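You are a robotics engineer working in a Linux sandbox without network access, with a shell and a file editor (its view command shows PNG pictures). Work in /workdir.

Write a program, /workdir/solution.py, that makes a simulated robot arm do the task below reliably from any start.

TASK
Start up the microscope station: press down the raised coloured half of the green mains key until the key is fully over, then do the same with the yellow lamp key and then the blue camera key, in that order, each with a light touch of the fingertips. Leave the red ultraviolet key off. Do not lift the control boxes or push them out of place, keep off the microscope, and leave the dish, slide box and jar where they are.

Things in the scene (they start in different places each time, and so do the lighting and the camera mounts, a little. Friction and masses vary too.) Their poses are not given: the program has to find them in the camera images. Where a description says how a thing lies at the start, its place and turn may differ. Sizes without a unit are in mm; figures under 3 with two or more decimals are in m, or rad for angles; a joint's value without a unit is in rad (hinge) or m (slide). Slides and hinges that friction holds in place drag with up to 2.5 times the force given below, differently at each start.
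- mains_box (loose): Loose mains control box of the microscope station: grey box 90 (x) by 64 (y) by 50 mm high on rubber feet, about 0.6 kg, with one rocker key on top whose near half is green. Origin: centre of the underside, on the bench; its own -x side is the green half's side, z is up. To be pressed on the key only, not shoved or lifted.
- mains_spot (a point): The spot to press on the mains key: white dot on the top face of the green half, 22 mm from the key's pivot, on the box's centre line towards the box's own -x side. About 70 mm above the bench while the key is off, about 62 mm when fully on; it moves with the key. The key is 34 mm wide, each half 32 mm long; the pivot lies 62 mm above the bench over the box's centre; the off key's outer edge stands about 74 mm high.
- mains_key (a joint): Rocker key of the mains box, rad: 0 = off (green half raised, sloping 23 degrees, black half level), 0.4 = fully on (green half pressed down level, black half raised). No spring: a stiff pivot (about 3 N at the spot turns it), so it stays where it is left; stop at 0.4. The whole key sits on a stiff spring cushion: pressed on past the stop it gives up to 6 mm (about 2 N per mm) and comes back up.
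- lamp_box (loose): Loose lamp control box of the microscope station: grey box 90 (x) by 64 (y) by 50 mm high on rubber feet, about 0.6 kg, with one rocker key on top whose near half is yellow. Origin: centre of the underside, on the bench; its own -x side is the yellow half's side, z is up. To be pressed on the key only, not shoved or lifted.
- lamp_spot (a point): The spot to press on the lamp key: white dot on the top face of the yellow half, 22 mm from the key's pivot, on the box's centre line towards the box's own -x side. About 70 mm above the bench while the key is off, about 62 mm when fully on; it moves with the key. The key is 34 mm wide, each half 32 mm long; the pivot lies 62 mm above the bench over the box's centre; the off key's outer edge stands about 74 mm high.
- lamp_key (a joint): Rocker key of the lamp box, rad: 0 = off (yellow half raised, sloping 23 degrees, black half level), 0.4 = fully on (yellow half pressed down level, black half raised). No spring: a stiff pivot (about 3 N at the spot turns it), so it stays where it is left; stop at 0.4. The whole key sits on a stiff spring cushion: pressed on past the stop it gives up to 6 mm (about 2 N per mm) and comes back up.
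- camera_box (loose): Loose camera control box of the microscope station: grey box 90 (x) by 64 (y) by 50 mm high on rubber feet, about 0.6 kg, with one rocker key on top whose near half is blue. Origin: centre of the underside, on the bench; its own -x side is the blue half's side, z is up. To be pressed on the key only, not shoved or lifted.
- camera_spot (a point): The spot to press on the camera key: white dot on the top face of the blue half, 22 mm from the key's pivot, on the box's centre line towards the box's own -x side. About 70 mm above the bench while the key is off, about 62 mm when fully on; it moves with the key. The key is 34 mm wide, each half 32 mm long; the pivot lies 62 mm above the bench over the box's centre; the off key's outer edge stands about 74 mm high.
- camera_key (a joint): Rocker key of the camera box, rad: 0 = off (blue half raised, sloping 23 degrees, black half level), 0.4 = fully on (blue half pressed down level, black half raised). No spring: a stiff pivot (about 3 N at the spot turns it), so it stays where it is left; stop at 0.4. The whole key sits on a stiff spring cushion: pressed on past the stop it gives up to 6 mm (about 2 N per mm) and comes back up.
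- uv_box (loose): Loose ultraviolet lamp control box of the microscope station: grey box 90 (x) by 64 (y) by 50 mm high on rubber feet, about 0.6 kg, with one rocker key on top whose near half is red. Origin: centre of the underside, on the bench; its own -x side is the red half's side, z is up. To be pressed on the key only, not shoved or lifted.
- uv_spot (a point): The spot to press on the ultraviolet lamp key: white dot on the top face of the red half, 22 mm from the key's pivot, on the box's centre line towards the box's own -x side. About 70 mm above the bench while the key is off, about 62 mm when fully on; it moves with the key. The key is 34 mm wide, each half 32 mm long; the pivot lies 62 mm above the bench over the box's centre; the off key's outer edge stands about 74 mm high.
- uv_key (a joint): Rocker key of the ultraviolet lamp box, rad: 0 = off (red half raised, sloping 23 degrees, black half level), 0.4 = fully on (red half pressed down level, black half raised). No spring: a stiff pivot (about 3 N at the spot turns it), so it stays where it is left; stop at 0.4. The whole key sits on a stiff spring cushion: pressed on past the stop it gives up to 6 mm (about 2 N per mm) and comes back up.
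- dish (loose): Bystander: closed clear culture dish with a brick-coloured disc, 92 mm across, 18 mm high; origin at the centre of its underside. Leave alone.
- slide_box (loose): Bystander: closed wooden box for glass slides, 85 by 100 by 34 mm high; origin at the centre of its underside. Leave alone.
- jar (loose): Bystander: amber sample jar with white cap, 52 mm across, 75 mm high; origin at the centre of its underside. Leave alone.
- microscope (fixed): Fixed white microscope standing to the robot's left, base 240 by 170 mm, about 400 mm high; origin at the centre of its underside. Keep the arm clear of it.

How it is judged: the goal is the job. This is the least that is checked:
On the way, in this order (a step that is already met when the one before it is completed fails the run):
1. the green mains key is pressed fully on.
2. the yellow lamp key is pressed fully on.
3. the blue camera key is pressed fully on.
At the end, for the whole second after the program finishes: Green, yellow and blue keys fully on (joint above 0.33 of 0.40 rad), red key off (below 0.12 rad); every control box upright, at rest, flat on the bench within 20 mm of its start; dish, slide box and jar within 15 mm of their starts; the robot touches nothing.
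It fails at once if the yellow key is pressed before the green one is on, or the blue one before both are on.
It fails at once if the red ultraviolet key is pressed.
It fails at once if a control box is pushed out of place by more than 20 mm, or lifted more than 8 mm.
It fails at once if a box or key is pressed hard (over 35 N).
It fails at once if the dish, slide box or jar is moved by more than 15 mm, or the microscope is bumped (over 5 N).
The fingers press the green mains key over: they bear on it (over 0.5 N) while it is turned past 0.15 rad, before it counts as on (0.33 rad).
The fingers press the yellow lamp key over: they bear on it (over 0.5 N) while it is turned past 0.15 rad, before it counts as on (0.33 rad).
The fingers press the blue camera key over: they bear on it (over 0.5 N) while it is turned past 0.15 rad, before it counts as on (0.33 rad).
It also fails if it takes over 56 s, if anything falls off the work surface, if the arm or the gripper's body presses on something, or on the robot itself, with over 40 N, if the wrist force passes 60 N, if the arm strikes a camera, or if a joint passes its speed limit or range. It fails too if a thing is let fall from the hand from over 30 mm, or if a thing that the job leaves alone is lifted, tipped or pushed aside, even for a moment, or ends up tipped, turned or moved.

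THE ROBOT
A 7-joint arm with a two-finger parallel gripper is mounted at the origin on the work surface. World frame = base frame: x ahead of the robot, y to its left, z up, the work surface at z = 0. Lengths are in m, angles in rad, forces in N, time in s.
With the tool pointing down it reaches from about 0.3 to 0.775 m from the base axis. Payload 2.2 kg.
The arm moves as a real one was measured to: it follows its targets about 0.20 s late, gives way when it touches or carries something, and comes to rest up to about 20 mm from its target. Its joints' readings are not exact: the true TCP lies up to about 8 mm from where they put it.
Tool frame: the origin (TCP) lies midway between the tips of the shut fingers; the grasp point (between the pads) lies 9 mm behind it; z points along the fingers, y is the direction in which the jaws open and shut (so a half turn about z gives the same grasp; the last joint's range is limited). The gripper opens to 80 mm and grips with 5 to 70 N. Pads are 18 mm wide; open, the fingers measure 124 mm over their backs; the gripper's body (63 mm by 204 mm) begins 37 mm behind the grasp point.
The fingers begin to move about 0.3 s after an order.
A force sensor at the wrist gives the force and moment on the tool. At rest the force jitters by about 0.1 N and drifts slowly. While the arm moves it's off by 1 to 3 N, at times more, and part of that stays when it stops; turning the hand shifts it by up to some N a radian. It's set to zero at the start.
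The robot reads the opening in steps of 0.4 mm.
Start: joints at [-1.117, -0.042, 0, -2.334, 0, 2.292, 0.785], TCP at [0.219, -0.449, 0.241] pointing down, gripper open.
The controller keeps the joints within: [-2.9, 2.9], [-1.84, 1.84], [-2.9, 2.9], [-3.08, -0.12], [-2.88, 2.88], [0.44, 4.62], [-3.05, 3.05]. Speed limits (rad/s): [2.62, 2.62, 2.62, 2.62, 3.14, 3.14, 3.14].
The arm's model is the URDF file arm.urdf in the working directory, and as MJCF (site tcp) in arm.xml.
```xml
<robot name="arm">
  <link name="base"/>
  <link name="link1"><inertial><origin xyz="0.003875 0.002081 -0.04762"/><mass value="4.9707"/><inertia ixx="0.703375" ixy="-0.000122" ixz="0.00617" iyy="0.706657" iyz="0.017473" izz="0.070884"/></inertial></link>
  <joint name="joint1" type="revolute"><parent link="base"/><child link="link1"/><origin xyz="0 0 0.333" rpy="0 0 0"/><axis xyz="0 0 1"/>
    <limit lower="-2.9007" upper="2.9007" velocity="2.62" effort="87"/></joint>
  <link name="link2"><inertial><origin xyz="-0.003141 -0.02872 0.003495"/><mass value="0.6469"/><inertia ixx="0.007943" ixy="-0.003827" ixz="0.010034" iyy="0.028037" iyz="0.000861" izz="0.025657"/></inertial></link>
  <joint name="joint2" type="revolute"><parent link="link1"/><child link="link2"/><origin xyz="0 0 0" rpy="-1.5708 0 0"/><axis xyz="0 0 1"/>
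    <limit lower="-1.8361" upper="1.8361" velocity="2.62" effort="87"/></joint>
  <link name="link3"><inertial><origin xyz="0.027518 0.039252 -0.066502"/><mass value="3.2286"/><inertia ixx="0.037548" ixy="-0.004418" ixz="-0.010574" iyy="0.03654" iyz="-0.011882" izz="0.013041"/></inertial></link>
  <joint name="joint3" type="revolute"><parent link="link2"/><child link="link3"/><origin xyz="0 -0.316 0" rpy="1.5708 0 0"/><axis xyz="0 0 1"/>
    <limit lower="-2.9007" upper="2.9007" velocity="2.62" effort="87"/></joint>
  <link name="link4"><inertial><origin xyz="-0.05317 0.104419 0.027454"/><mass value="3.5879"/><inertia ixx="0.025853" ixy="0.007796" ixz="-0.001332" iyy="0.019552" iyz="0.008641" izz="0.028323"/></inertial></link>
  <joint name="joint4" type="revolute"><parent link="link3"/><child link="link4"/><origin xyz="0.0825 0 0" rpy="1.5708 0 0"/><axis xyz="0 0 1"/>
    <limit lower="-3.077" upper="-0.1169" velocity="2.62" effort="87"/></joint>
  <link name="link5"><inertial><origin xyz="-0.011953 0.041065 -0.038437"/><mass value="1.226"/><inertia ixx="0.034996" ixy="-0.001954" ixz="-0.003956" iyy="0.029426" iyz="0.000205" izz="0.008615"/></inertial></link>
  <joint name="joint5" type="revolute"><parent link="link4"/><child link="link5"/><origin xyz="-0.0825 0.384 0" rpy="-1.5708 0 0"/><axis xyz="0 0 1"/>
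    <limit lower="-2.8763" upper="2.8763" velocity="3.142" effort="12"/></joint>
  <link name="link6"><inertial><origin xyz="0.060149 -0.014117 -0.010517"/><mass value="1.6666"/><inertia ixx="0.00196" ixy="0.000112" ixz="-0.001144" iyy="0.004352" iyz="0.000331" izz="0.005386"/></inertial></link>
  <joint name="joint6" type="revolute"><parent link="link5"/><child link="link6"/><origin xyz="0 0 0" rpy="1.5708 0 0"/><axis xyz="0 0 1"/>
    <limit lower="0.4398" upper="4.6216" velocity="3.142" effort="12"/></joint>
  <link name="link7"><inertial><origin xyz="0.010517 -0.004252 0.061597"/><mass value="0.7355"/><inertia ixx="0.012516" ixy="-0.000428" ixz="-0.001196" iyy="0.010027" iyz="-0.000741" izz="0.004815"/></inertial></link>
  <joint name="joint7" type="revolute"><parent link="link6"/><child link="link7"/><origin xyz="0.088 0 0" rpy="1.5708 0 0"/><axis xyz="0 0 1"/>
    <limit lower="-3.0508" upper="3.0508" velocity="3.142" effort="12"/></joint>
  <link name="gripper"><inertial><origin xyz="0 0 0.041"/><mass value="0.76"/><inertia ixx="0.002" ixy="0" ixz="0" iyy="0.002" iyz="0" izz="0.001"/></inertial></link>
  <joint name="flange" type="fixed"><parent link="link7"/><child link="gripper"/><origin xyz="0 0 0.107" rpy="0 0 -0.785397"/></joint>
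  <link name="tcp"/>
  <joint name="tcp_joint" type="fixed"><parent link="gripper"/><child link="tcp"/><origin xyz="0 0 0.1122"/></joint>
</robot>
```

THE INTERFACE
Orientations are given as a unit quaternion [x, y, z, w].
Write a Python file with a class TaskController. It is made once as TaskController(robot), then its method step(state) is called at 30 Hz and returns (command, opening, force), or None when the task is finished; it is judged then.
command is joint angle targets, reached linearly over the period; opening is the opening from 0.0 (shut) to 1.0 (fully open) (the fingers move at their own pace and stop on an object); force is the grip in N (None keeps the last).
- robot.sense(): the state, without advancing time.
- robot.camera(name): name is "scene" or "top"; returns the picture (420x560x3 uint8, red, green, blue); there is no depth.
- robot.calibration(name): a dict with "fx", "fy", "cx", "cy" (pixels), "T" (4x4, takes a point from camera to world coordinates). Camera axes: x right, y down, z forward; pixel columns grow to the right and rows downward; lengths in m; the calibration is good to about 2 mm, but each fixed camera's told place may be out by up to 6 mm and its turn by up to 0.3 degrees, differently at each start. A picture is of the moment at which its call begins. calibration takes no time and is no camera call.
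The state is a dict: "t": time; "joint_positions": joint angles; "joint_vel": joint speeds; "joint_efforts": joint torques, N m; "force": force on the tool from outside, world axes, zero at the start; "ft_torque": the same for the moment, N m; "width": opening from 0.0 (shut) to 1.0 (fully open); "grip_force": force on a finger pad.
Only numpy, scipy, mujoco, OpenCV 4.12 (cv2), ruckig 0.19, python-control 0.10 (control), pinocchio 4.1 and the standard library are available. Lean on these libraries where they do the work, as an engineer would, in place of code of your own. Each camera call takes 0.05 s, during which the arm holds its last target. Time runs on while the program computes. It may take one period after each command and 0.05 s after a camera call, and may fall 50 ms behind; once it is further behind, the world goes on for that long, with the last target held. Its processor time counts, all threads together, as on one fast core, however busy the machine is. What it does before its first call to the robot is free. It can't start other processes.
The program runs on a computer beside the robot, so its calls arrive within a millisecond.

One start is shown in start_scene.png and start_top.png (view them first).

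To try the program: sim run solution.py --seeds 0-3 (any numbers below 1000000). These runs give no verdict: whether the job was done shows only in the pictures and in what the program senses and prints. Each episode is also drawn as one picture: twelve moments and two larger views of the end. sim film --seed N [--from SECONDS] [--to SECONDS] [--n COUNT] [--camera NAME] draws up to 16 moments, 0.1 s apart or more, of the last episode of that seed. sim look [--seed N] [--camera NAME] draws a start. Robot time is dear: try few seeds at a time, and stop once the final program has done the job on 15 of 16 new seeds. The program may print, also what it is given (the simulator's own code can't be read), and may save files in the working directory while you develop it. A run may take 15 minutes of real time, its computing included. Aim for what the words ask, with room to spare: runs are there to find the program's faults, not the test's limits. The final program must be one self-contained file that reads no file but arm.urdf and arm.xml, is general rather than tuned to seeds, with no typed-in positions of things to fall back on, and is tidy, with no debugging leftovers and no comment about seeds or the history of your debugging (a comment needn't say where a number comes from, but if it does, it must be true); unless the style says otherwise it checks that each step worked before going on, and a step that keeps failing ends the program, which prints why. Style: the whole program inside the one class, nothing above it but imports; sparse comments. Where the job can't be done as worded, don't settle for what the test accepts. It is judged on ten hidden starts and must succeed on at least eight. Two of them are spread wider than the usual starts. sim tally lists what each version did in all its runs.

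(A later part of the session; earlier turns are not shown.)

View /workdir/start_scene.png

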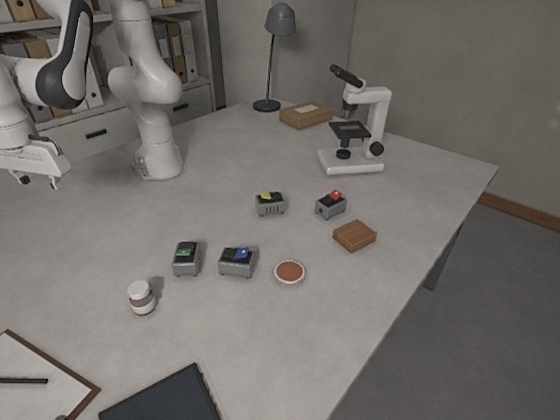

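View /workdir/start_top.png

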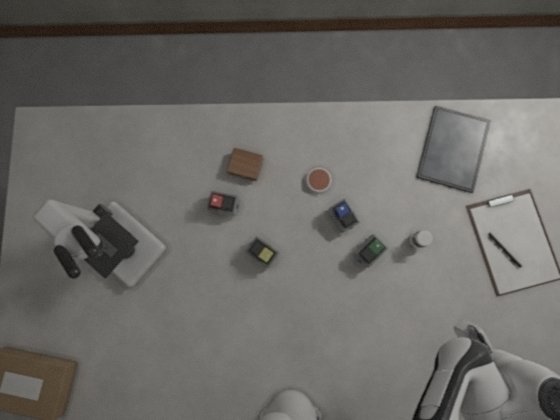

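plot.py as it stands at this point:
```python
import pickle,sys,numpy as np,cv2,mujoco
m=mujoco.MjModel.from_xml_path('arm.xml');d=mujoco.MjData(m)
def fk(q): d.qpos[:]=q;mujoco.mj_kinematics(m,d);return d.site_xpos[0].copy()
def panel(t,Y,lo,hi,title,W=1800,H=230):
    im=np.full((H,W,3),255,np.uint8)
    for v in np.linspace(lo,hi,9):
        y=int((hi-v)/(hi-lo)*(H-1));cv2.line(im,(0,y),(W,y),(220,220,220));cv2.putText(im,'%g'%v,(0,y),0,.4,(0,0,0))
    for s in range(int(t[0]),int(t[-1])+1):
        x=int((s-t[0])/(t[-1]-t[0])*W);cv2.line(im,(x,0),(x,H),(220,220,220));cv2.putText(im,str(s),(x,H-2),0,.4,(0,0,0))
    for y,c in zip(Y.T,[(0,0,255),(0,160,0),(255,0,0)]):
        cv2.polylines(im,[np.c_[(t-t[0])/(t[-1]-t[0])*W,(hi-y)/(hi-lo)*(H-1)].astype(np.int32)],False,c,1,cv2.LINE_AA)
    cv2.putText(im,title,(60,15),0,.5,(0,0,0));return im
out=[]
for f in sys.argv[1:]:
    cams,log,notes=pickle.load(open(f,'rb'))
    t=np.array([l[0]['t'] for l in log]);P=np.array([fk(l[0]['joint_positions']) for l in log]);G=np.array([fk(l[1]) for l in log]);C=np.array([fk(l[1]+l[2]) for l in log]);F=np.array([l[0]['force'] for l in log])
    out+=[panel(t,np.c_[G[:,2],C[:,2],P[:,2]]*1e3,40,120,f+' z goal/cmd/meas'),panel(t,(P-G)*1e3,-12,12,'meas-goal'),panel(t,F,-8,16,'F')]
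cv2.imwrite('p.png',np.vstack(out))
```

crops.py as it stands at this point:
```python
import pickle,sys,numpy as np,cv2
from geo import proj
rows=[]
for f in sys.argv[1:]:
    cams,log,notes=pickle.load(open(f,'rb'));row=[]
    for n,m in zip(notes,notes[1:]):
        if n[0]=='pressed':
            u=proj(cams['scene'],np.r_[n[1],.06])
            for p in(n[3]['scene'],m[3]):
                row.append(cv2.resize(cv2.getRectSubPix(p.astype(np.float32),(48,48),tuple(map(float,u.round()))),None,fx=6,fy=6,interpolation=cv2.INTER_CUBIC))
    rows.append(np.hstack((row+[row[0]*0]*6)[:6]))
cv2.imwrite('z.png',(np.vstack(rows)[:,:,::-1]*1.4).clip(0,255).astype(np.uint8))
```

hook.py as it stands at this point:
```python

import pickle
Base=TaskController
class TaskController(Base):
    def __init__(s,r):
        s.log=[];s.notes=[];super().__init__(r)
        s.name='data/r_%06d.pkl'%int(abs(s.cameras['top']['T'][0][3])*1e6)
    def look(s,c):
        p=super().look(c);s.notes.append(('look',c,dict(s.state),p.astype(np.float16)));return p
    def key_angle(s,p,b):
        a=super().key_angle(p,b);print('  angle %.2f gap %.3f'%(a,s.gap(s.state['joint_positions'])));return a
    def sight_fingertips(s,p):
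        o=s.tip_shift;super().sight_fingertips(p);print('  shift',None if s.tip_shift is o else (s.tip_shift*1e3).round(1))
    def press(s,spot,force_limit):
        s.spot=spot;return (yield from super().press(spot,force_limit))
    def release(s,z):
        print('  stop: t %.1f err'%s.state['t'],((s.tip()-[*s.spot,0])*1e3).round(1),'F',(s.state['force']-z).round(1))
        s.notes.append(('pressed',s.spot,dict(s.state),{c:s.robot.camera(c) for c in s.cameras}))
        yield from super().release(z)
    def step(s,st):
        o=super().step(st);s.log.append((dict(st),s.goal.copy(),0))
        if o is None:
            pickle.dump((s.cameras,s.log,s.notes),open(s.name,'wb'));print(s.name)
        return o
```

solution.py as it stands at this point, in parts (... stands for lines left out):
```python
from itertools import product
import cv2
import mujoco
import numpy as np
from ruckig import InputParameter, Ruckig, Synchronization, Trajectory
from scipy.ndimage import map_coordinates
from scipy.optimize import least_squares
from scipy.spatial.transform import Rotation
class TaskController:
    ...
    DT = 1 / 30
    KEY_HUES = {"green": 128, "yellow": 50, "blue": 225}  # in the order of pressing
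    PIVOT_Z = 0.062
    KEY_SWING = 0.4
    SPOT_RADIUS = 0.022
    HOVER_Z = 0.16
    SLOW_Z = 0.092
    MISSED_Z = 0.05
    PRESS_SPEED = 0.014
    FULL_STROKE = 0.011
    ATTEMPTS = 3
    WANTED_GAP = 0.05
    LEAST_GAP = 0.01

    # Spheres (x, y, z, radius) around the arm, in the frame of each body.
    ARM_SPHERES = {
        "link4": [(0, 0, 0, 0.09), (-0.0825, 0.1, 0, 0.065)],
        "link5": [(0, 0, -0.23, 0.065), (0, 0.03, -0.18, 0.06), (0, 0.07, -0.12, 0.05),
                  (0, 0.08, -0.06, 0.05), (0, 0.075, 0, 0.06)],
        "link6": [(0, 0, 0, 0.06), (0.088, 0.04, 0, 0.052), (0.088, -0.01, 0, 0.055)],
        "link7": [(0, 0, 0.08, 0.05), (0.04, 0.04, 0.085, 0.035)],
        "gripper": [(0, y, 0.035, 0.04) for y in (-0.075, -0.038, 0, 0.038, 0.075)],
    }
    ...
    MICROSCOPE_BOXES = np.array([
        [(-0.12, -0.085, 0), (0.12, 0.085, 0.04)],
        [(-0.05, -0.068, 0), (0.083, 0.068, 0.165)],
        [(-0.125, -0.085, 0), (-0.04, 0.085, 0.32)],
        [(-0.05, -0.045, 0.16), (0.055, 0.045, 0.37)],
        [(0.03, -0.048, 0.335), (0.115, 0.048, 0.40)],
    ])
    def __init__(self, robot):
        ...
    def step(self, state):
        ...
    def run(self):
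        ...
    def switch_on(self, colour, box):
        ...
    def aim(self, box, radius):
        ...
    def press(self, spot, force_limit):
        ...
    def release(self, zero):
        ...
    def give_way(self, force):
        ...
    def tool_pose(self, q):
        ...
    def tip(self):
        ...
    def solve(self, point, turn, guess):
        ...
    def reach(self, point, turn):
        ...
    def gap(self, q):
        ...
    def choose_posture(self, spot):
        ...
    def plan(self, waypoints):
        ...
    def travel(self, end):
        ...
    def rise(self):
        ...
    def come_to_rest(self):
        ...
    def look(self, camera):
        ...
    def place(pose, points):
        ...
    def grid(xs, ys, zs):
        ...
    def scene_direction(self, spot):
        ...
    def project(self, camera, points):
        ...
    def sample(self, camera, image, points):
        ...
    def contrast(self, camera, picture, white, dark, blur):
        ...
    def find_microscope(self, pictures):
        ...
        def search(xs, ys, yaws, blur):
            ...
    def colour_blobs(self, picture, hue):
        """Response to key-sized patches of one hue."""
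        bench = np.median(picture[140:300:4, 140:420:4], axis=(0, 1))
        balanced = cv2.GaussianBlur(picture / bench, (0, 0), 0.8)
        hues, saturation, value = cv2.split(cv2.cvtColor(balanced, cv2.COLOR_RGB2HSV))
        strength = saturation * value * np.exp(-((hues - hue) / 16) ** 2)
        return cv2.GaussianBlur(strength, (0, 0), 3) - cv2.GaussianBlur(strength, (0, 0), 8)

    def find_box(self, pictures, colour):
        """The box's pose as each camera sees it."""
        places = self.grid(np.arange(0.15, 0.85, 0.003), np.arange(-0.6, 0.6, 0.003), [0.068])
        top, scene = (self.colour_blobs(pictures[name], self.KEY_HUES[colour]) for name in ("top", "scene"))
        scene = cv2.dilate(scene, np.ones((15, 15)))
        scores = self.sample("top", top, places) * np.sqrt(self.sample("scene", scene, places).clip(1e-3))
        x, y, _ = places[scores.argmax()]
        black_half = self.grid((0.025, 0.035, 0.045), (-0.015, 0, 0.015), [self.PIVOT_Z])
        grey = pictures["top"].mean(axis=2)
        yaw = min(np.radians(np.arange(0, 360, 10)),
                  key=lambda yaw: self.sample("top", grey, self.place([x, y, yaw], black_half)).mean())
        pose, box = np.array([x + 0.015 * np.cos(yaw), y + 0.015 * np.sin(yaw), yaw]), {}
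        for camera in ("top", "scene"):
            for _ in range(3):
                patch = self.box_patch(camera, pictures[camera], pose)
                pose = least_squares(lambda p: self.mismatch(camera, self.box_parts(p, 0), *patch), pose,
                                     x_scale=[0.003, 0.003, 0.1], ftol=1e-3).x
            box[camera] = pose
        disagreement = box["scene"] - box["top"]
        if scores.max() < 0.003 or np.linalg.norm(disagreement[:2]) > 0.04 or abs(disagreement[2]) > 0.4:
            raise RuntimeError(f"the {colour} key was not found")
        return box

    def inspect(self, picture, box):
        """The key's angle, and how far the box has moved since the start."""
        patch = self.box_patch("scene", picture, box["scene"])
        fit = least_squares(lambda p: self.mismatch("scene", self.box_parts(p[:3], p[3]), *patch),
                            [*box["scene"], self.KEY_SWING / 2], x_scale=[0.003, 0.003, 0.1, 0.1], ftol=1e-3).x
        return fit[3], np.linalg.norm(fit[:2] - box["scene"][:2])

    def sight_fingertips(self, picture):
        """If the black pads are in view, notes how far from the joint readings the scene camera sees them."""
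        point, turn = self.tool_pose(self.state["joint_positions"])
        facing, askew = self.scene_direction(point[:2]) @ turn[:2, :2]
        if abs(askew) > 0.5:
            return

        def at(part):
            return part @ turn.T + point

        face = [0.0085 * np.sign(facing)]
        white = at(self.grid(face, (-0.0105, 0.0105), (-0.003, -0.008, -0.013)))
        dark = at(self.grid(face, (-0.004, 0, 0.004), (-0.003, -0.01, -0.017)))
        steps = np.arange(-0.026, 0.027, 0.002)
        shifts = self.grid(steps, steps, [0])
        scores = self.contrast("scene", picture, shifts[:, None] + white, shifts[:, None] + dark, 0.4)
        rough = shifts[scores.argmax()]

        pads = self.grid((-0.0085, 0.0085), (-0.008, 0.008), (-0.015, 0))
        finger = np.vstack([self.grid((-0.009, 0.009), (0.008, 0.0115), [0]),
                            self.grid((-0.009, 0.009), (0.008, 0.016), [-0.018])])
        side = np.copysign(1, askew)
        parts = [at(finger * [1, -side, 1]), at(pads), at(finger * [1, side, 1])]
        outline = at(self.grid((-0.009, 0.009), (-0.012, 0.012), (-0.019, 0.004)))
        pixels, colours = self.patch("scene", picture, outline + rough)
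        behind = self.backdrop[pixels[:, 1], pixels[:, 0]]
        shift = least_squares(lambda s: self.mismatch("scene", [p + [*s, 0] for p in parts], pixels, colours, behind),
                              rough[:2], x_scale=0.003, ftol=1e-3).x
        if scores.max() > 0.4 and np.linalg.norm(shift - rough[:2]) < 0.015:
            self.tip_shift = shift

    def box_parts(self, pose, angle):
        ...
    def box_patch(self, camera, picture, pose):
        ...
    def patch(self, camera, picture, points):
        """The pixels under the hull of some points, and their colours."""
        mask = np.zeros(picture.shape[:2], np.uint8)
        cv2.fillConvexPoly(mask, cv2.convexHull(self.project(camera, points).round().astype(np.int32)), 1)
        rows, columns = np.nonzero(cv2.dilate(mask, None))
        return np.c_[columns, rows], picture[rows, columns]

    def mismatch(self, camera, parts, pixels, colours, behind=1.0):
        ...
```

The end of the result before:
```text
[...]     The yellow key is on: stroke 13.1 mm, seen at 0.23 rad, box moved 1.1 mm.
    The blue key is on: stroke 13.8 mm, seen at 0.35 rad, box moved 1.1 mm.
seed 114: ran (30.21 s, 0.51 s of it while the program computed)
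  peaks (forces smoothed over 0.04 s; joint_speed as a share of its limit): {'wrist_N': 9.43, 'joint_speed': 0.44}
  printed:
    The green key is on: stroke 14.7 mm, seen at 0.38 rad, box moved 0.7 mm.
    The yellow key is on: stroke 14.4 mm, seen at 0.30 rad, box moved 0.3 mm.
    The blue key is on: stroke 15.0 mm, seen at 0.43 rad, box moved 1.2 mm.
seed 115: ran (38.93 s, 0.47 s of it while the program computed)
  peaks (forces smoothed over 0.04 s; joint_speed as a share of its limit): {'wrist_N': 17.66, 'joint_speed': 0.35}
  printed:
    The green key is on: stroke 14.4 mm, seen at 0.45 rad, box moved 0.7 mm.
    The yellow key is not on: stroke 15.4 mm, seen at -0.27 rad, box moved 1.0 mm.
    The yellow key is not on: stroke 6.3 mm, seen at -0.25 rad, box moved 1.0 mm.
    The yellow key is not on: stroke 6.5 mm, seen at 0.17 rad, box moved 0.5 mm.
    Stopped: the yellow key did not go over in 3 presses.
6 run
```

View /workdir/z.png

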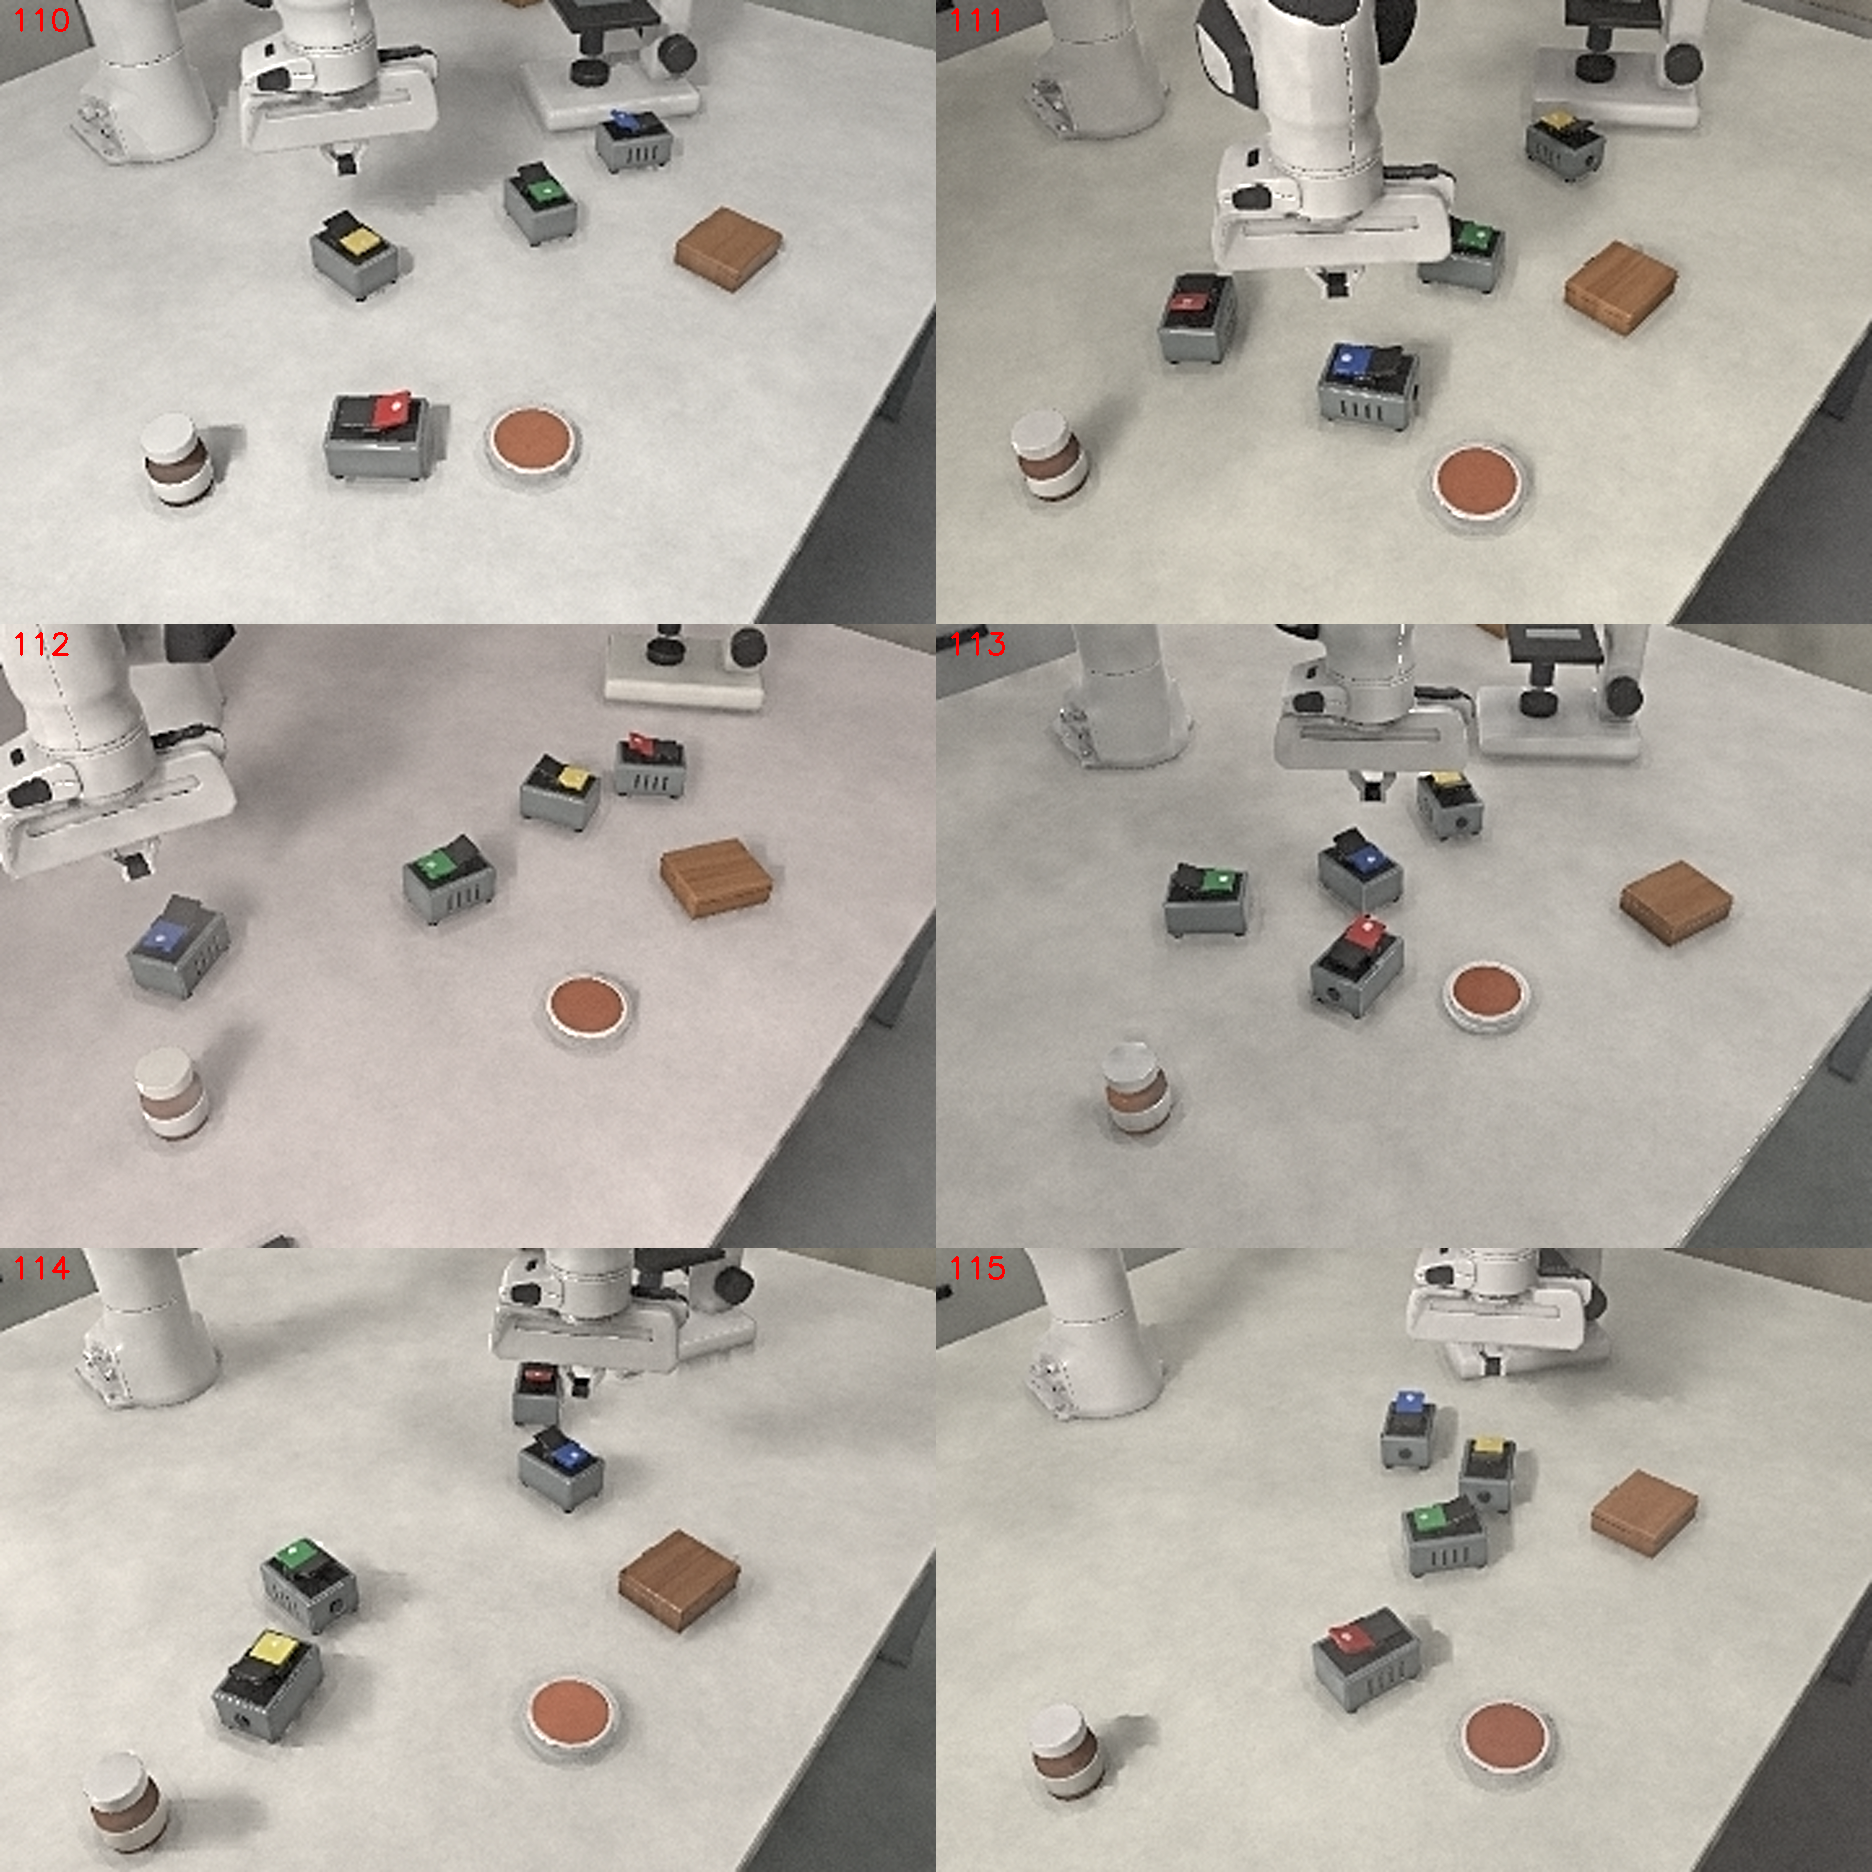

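```bash
cd /workdir; cp solution.py v2.py; python - <<'E'
s=open('hook.py').read()
a=s.index('    def key_angle');b=s.index('    def sight_f')
s=s[:a]+'''    def find_box(s,p,c):
        b=super().find_box(p,c);print(c,b['top'].round(4),((b['scene']-b['top'])*[1e3,1e3,57]).round(1));return b
'''+s[b:]
open('hook.py','w').write(s)
E
mkdir -p old2; mv data/r_* old2; cat solution.py hook.py > dev.py; sim run dev.py --seeds 110,115 || true; python plot.py data/r_*; python crops.py data/r_*
```

View /workdir/p.png

View /workdir/z.png

```text
seed 110: ran (48.03 s, 0.72 s of it while the program computed)
  peaks (forces smoothed over 0.04 s; joint_speed as a share of its limit): {'wrist_N': 13.97, 'joint_speed': 0.35}
  printed:
    green [0.5463 0.1544 2.604 ] [  4.6   1.9 -10.4]
    yellow [ 0.4342 -0.058   2.9707] [ -3.4 -13.9  14. ]
    blue [0.5614 0.3537 0.9332] [ 24.9 -15.5   0.1]
      shift [ 7.3 -9.8]
      stop: t 8.8 err [ 0.   0.2 64. ] F [-2.1 -1.2 12.1]
    The green key is not on: stroke 5.6 mm, seen at 0.10 rad, box moved 1.1 mm.
      stop: t 17.4 err [ 0.9 -0.3 60.5] F [-1.6 -1.1 13.2]
    The green key is on: stroke 10.5 mm, seen at 0.31 rad, box moved 23.7 mm.
      shift [ 8.3 -4.9]
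      stop: t 27.7 err [ 0.5  0.  61.9] F [-2.1  1.2 12.1]
    The yellow key is not on: stroke 6.1 mm, seen at 0.18 rad, box moved 4.6 mm.
      stop: t 35.7 err [ 0.4 -0.1 60.7] F [-2.2  0.7 12.8]
    The yellow key is not on: stroke 6.9 mm, seen at 0.15 rad, box moved 5.7 mm.
      stop: t 43.9 err [ 0.2 -0.  59.6] F [-2.2  0.8 12.2]
    The yellow key is not on: stroke 7.1 mm, seen at 0.13 rad, box moved 6.5 mm.
    Stopped: the yellow key did not go over in 3 presses.
    data/r_451497.pkl
seed 115: ran (39.37 s, 0.47 s of it while the program computed)
  peaks (forces smoothed over 0.04 s; joint_speed as a share of its limit): {'wrist_N': 17.66, 'joint_speed': 0.35}
  printed:
    green [0.6081 0.0161 0.8748] [  8.9 -12.8  -0.9]
    yellow [0.5759 0.1427 5.2573] [  6.4 -12.4  -2. ]
    blue [0.4415 0.1532 5.2904] [  9.6 -16.1  -0.9]
      shift [ 1.5 -6.8]
      stop: t 7.8 err [-1.6 -1.8 62.3] F [-2.2  0.5  7.3]
    The green key is on: stroke 14.4 mm, seen at 0.45 rad, box moved 0.6 mm.
      shift [ 1.8 -9.2]
      stop: t 17.2 err [-1.   1.9 61.4] F [-2.5 -0.9  9.2]
    The yellow key is not on: stroke 15.1 mm, seen at -0.28 rad, box moved 1.1 mm.
      stop: t 25.8 err [-0.2  0.3 58.7] F [-1.8 -0.8 14.4]
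    The yellow key is not on: stroke 6.6 mm, seen at -0.29 rad, box moved 1.0 mm.
      stop: t 34.9 err [-0.1  0.3 58.5] F [-2.7 -1.1 15.6]
    The yellow key is not on: stroke 6.5 mm, seen at 0.16 rad, box moved 0.6 mm.
    Stopped: the yellow key did not go over in 3 presses.
    data/r_439032.pkl
seed 110 drawn, picture: /workdir/pics/film_33_110.png
seed 115 drawn, picture: /workdir/pics/film_33_115.png
2 run
```

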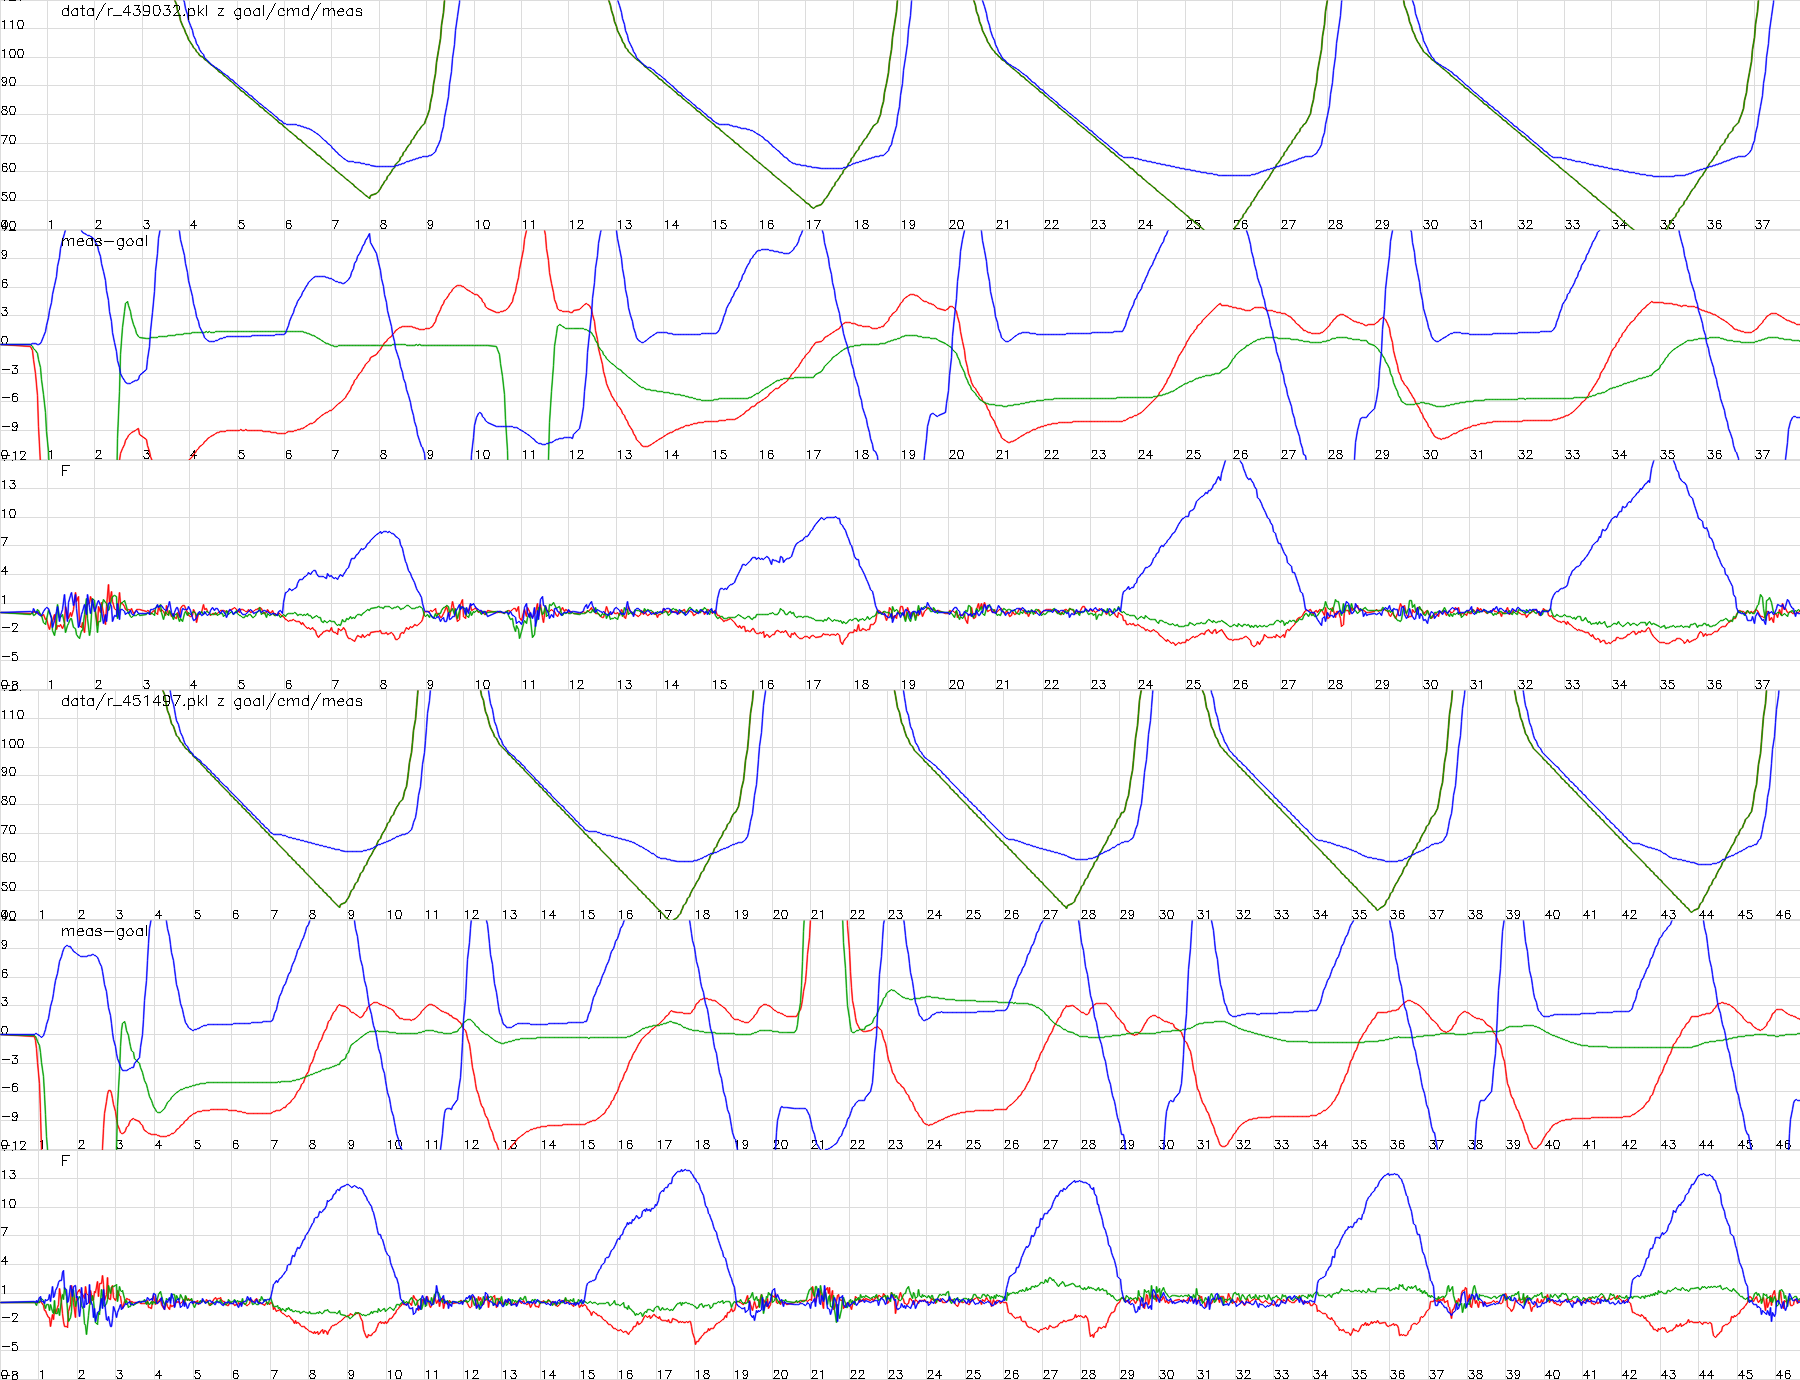

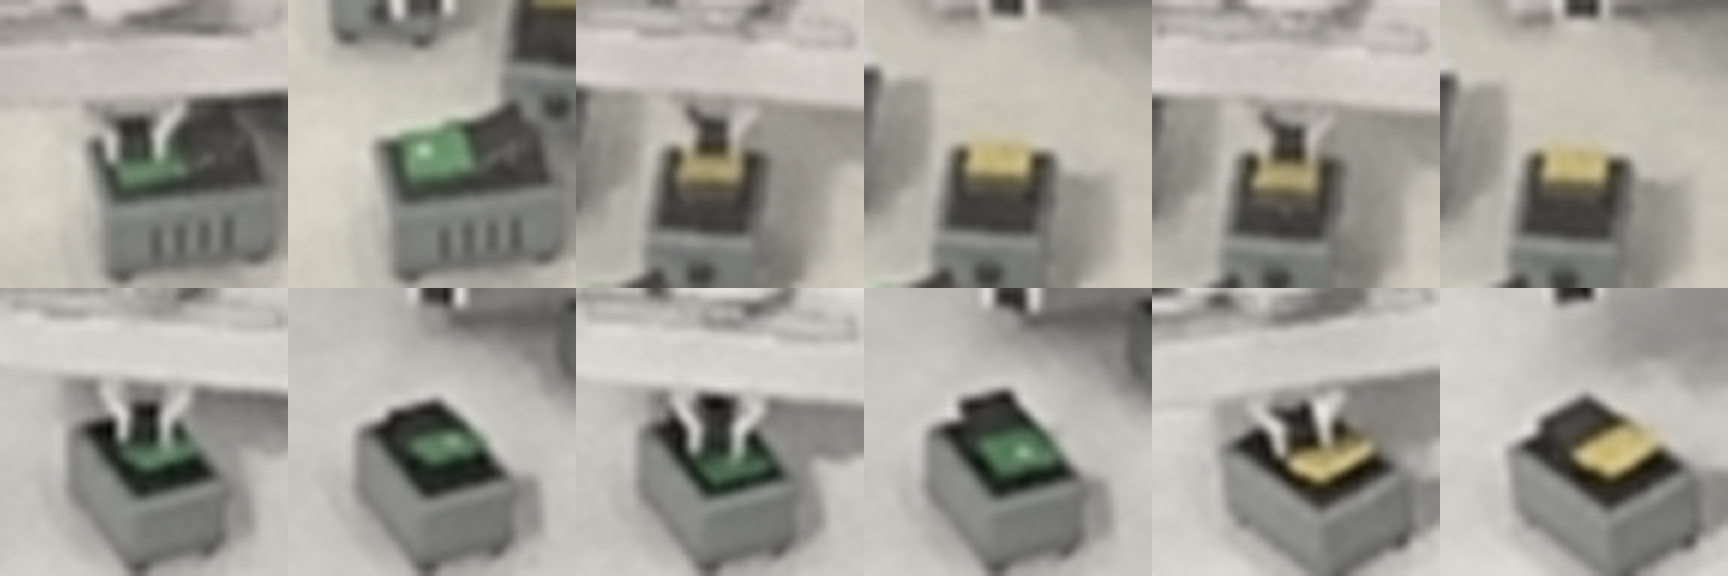

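```bash
cd /workdir; python - <<'E'
s=open('solution.py').read()
a=s.index('    def find_box');b=s.index('    def inspect')
s=s[:a]+'''    def find_box(self, pictures, colour):
        """The box's pose as each camera sees it."""
        places = self.grid(np.arange(0.15, 0.85, 0.003), np.arange(-0.6, 0.6, 0.003), [0.068])
        top, scene = (self.colour_blobs(pictures[name], self.KEY_HUES[colour]) for name in ("top", "scene"))
        scene_nearby = self.sample("scene", cv2.dilate(scene, np.ones((21, 21))), places)
        scores = self.sample("top", top, places) * np.sqrt(scene_nearby.clip(1e-3))
        if scores.max() < 0.003:
            raise RuntimeError(f"the {colour} key was not found")
        centres = {"top": places[scores.argmax()]}
        places = places[np.linalg.norm(places - centres["top"], axis=1) < 0.05]
        centres["scene"] = places[self.sample("scene", scene, places).argmax()]

        black_half = self.grid((0.025, 0.035, 0.045), (-0.015, 0, 0.015), [self.PIVOT_Z])
        grey = pictures["top"].mean(axis=2)
        yaw = min(np.radians(np.arange(0, 360, 10)),
                  key=lambda yaw: self.sample("top", grey, self.place([*centres["top"][:2], yaw], black_half)).mean())
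        box = {camera: self.fit_box(camera, pictures[camera], [x + 0.015 * np.cos(yaw), y + 0.015 * np.sin(yaw), yaw])
               for camera, (x, y, _) in centres.items()}
        if abs(box["scene"][2] - box["top"][2]) > 0.4:
            raise RuntimeError(f"the cameras disagree about the {colour} key")
        return box

    def fit_box(self, camera, picture, pose):
        for _ in range(2):
            patch = self.box_patch(camera, picture, pose)
            pose = least_squares(lambda p: self.mismatch(camera, self.box_parts(p, 0), *patch), pose,
                                 x_scale=[0.003, 0.003, 0.1], ftol=1e-3).x
        return pose

'''+s[b:]
s=s.replace('''        """The pixels under the hull of some points, and their colours."""''','''        """The pixels under the hull of some points, and their colours with the hue stressed."""''')
s=s.replace('''        return np.c_[columns, rows], picture[rows, columns]
''','''        grey = picture[rows, columns].mean(axis=1, keepdims=True)
        return np.c_[columns, rows], grey + self.W * (picture[rows, columns] - grey)
''')
s=s.replace("    ATTEMPTS = 3\n","    ATTEMPTS = 3\n    W = 1\n")
open('solution.py','w').write(s)
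E
cat > ev.py <<'E'
import sys
exec(open('fing.py').read().split('def mism')[0])
R=[pickle.load(open(f,'rb')) for f in sorted(glob.glob('old/r_*')+glob.glob('old2/r_*')+glob.glob('data/r_*'))]
for W in map(float,sys.argv[1:]):
  TC.W=W;print('W',W)
  for cams,log,notes in R:
    c=TC(Fake(cams,log[0][0]));p={n[1]:n[3].astype(np.float32) for n in notes[:2]}
    B={k:c.find_box(p,k) for k in c.KEY_HUES};on=[]
    for n,m in zip(notes,notes[1:]):
        if n[0]=='pressed':
            k=min(B,key=lambda k:np.linalg.norm(B[k]['top'][:2]-n[1]));a,mv=c.inspect(m[3].astype(np.float32),B[k]);on.append('%s%.2f/%.1f'%(k[0],a,mv*1e3))
    print(*[((b['scene']-b['top'])*[1e3,1e3,57]).round().astype(int) for b in B.values()],'off',np.round([c.inspect(p['scene'],b)[0] for b in B.values()],2),'on',*on)
E
OMP_NUM_THREADS=1 python ev.py 1 3 5 8
```

```text
W 1.0
[  9 -13  -1] [  6 -12  -2] [ 10 -16  -1] off [ 0.11 -0.46 -0.01] on g0.45/0.6 y-0.28/1.0 y-0.29/1.0 y0.16/0.6
[ 24 -13   2] [24 -9  3] [ 25 -15   0] off [-0.04 -0.01  0.02] on g0.03/0.2 g0.30/0.3 y0.15/0.2 y0.26/0.6 y0.36/0.6
[  9 -13   1] [  7 -12   1] [  7 -14   2] off [-0.04 -0.11 -0.04] on g0.34/0.7 y0.31/1.0 b0.35/1.0
[-6  1 -1] [-8  2 -2] [-7  2  0] off [ 0.   -0.22 -0.01] on g0.34/0.3 y0.38/1.1 b0.40/0.4
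[ 2  1 -1] [1 0 1] [ 3 -4  2] off [-0.02 -0.02 -0.02] on g0.36/0.6 y0.35/0.2 b0.37/1.4
[ 1 -6  3] [ 0 -5 -1] [ 2 -5 -1] off [-0.07 -0.07  0.06] on g0.13/0.9 g0.34/1.2 y0.36/1.6 b0.37/0.4
[-6  1 -1] [-8  2 -2] [-7  2  0] off [ 0.   -0.22 -0.01] on g0.34/0.3 y0.37/1.0 b0.40/0.4
W 3.0
[  9 -13  -1] [  6 -12  -2] [  9 -16  -1] off [ 0.12 -0.12 -0.  ] on g0.45/0.7 y0.33/0.4 y0.33/0.3 y0.34/0.4
[ 24 -13   2] [24 -9  3] [ 25 -15   0] off [-0.04 -0.    0.03] on g0.03/0.2 g0.30/0.4 y0.15/0.3 y0.26/0.7 y0.36/0.8
[  9 -13   1] [  7 -12   1] [  7 -13   2] off [-0.04 -0.05 -0.03] on g0.34/0.7 y0.33/0.8 b0.36/1.0
[-6  1  0] [-8  2 -1] [-7  2  0] off [ 0.   -0.07 -0.01] on g0.35/0.3 y0.36/0.8 b0.40/0.4
[ 2  1 -1] [1 0 1] [ 3 -4  2] off [-0.02 -0.02 -0.01] on g0.36/0.6 y0.35/0.2 b0.37/1.4
[ 1 -6  2] [ 0 -5 -1] [ 2 -5 -1] off [-0.06 -0.06  0.07] on g0.14/0.8 g0.34/1.1 y0.38/1.5 b0.37/0.4
[-6  1  0] [-8  2 -1] [-7  2  0] off [ 0.   -0.07 -0.01] on g0.34/0.3 y0.36/0.8 b0.40/0.4
W 5.0
[  9 -13  -1] [  6 -13  -2] [  9 -15  -1] off [ 0.12 -0.03  0.01] on g0.45/0.9 y0.35/0.2 y0.35/0.2 y0.36/0.2
[ 23 -12   2] [24 -8  3] [ 25 -15  -1] off [-0.03  0.01  0.04] on g0.04/0.1 g0.30/0.5 y0.17/0.4 y0.27/0.9 y0.37/1.0
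[  9 -13   1] [  7 -12   1] [  8 -13   2] off [-0.03 -0.01 -0.02] on g0.34/0.7 y0.35/0.8 b0.37/1.0
[-6  1  0] [-8  2 -1] [-7  2  0] off [ 0.01 -0.02 -0.  ] on g0.35/0.3 y0.36/0.4 b0.39/0.5
[ 2  1 -1] [1 0 2] [ 3 -4  2] off [-0.   -0.01 -0.01] on g0.37/0.8 y0.35/0.2 b0.36/1.4
[ 1 -6  0] [ 0 -5 -1] [ 2 -4 -1] off [-0.04 -0.05  0.08] on g0.16/0.9 g0.36/1.4 y0.39/1.5 b0.37/0.4
[-6  1  0] [-8  2 -1] [-7  2  0] off [ 0.01 -0.02 -0.  ] on g0.35/0.3 y0.35/0.6 b0.39/0.5
W 8.0
[  8 -13  -1] [  6 -13  -2] [  9 -15  -1] off [ 0.13 -0.01  0.02] on g0.44/1.2 y0.37/0.3 y0.37/0.3 y0.37/0.3
[ 23 -12   2] [24 -8  3] [ 24 -15  -1] off [-0.01  0.04  0.08] on g0.05/0.2 g0.30/0.7 y0.19/0.9 y0.28/1.3 y0.38/1.4
[  9 -13   1] [  7 -12   1] [  8 -13   2] off [-0.01  0.02  0.  ] on g0.34/0.8 y0.37/0.9 b0.38/1.0
[-6  1  0] [-8  2 -1] [-8  2  0] off [ 0.02  0.01 -0.  ] on g0.36/0.3 y0.36/0.3 b0.37/0.4
[ 2  1 -1] [1 0 2] [ 2 -3  1] off [0.02 0.01 0.  ] on g0.37/1.0 y0.37/0.2 b0.35/1.6
[ 1 -6  0] [ 0 -5 -1] [ 3 -4 -1] off [-0.02 -0.05  0.09] on g0.17/0.8 g0.37/1.2 y0.40/1.6 b0.38/0.6
[-6  1  0] [-8  2 -1] [-8  2  0] off [ 0.02  0.01 -0.  ] on g0.36/0.3 y0.36/0.2 b0.37/0.5
```

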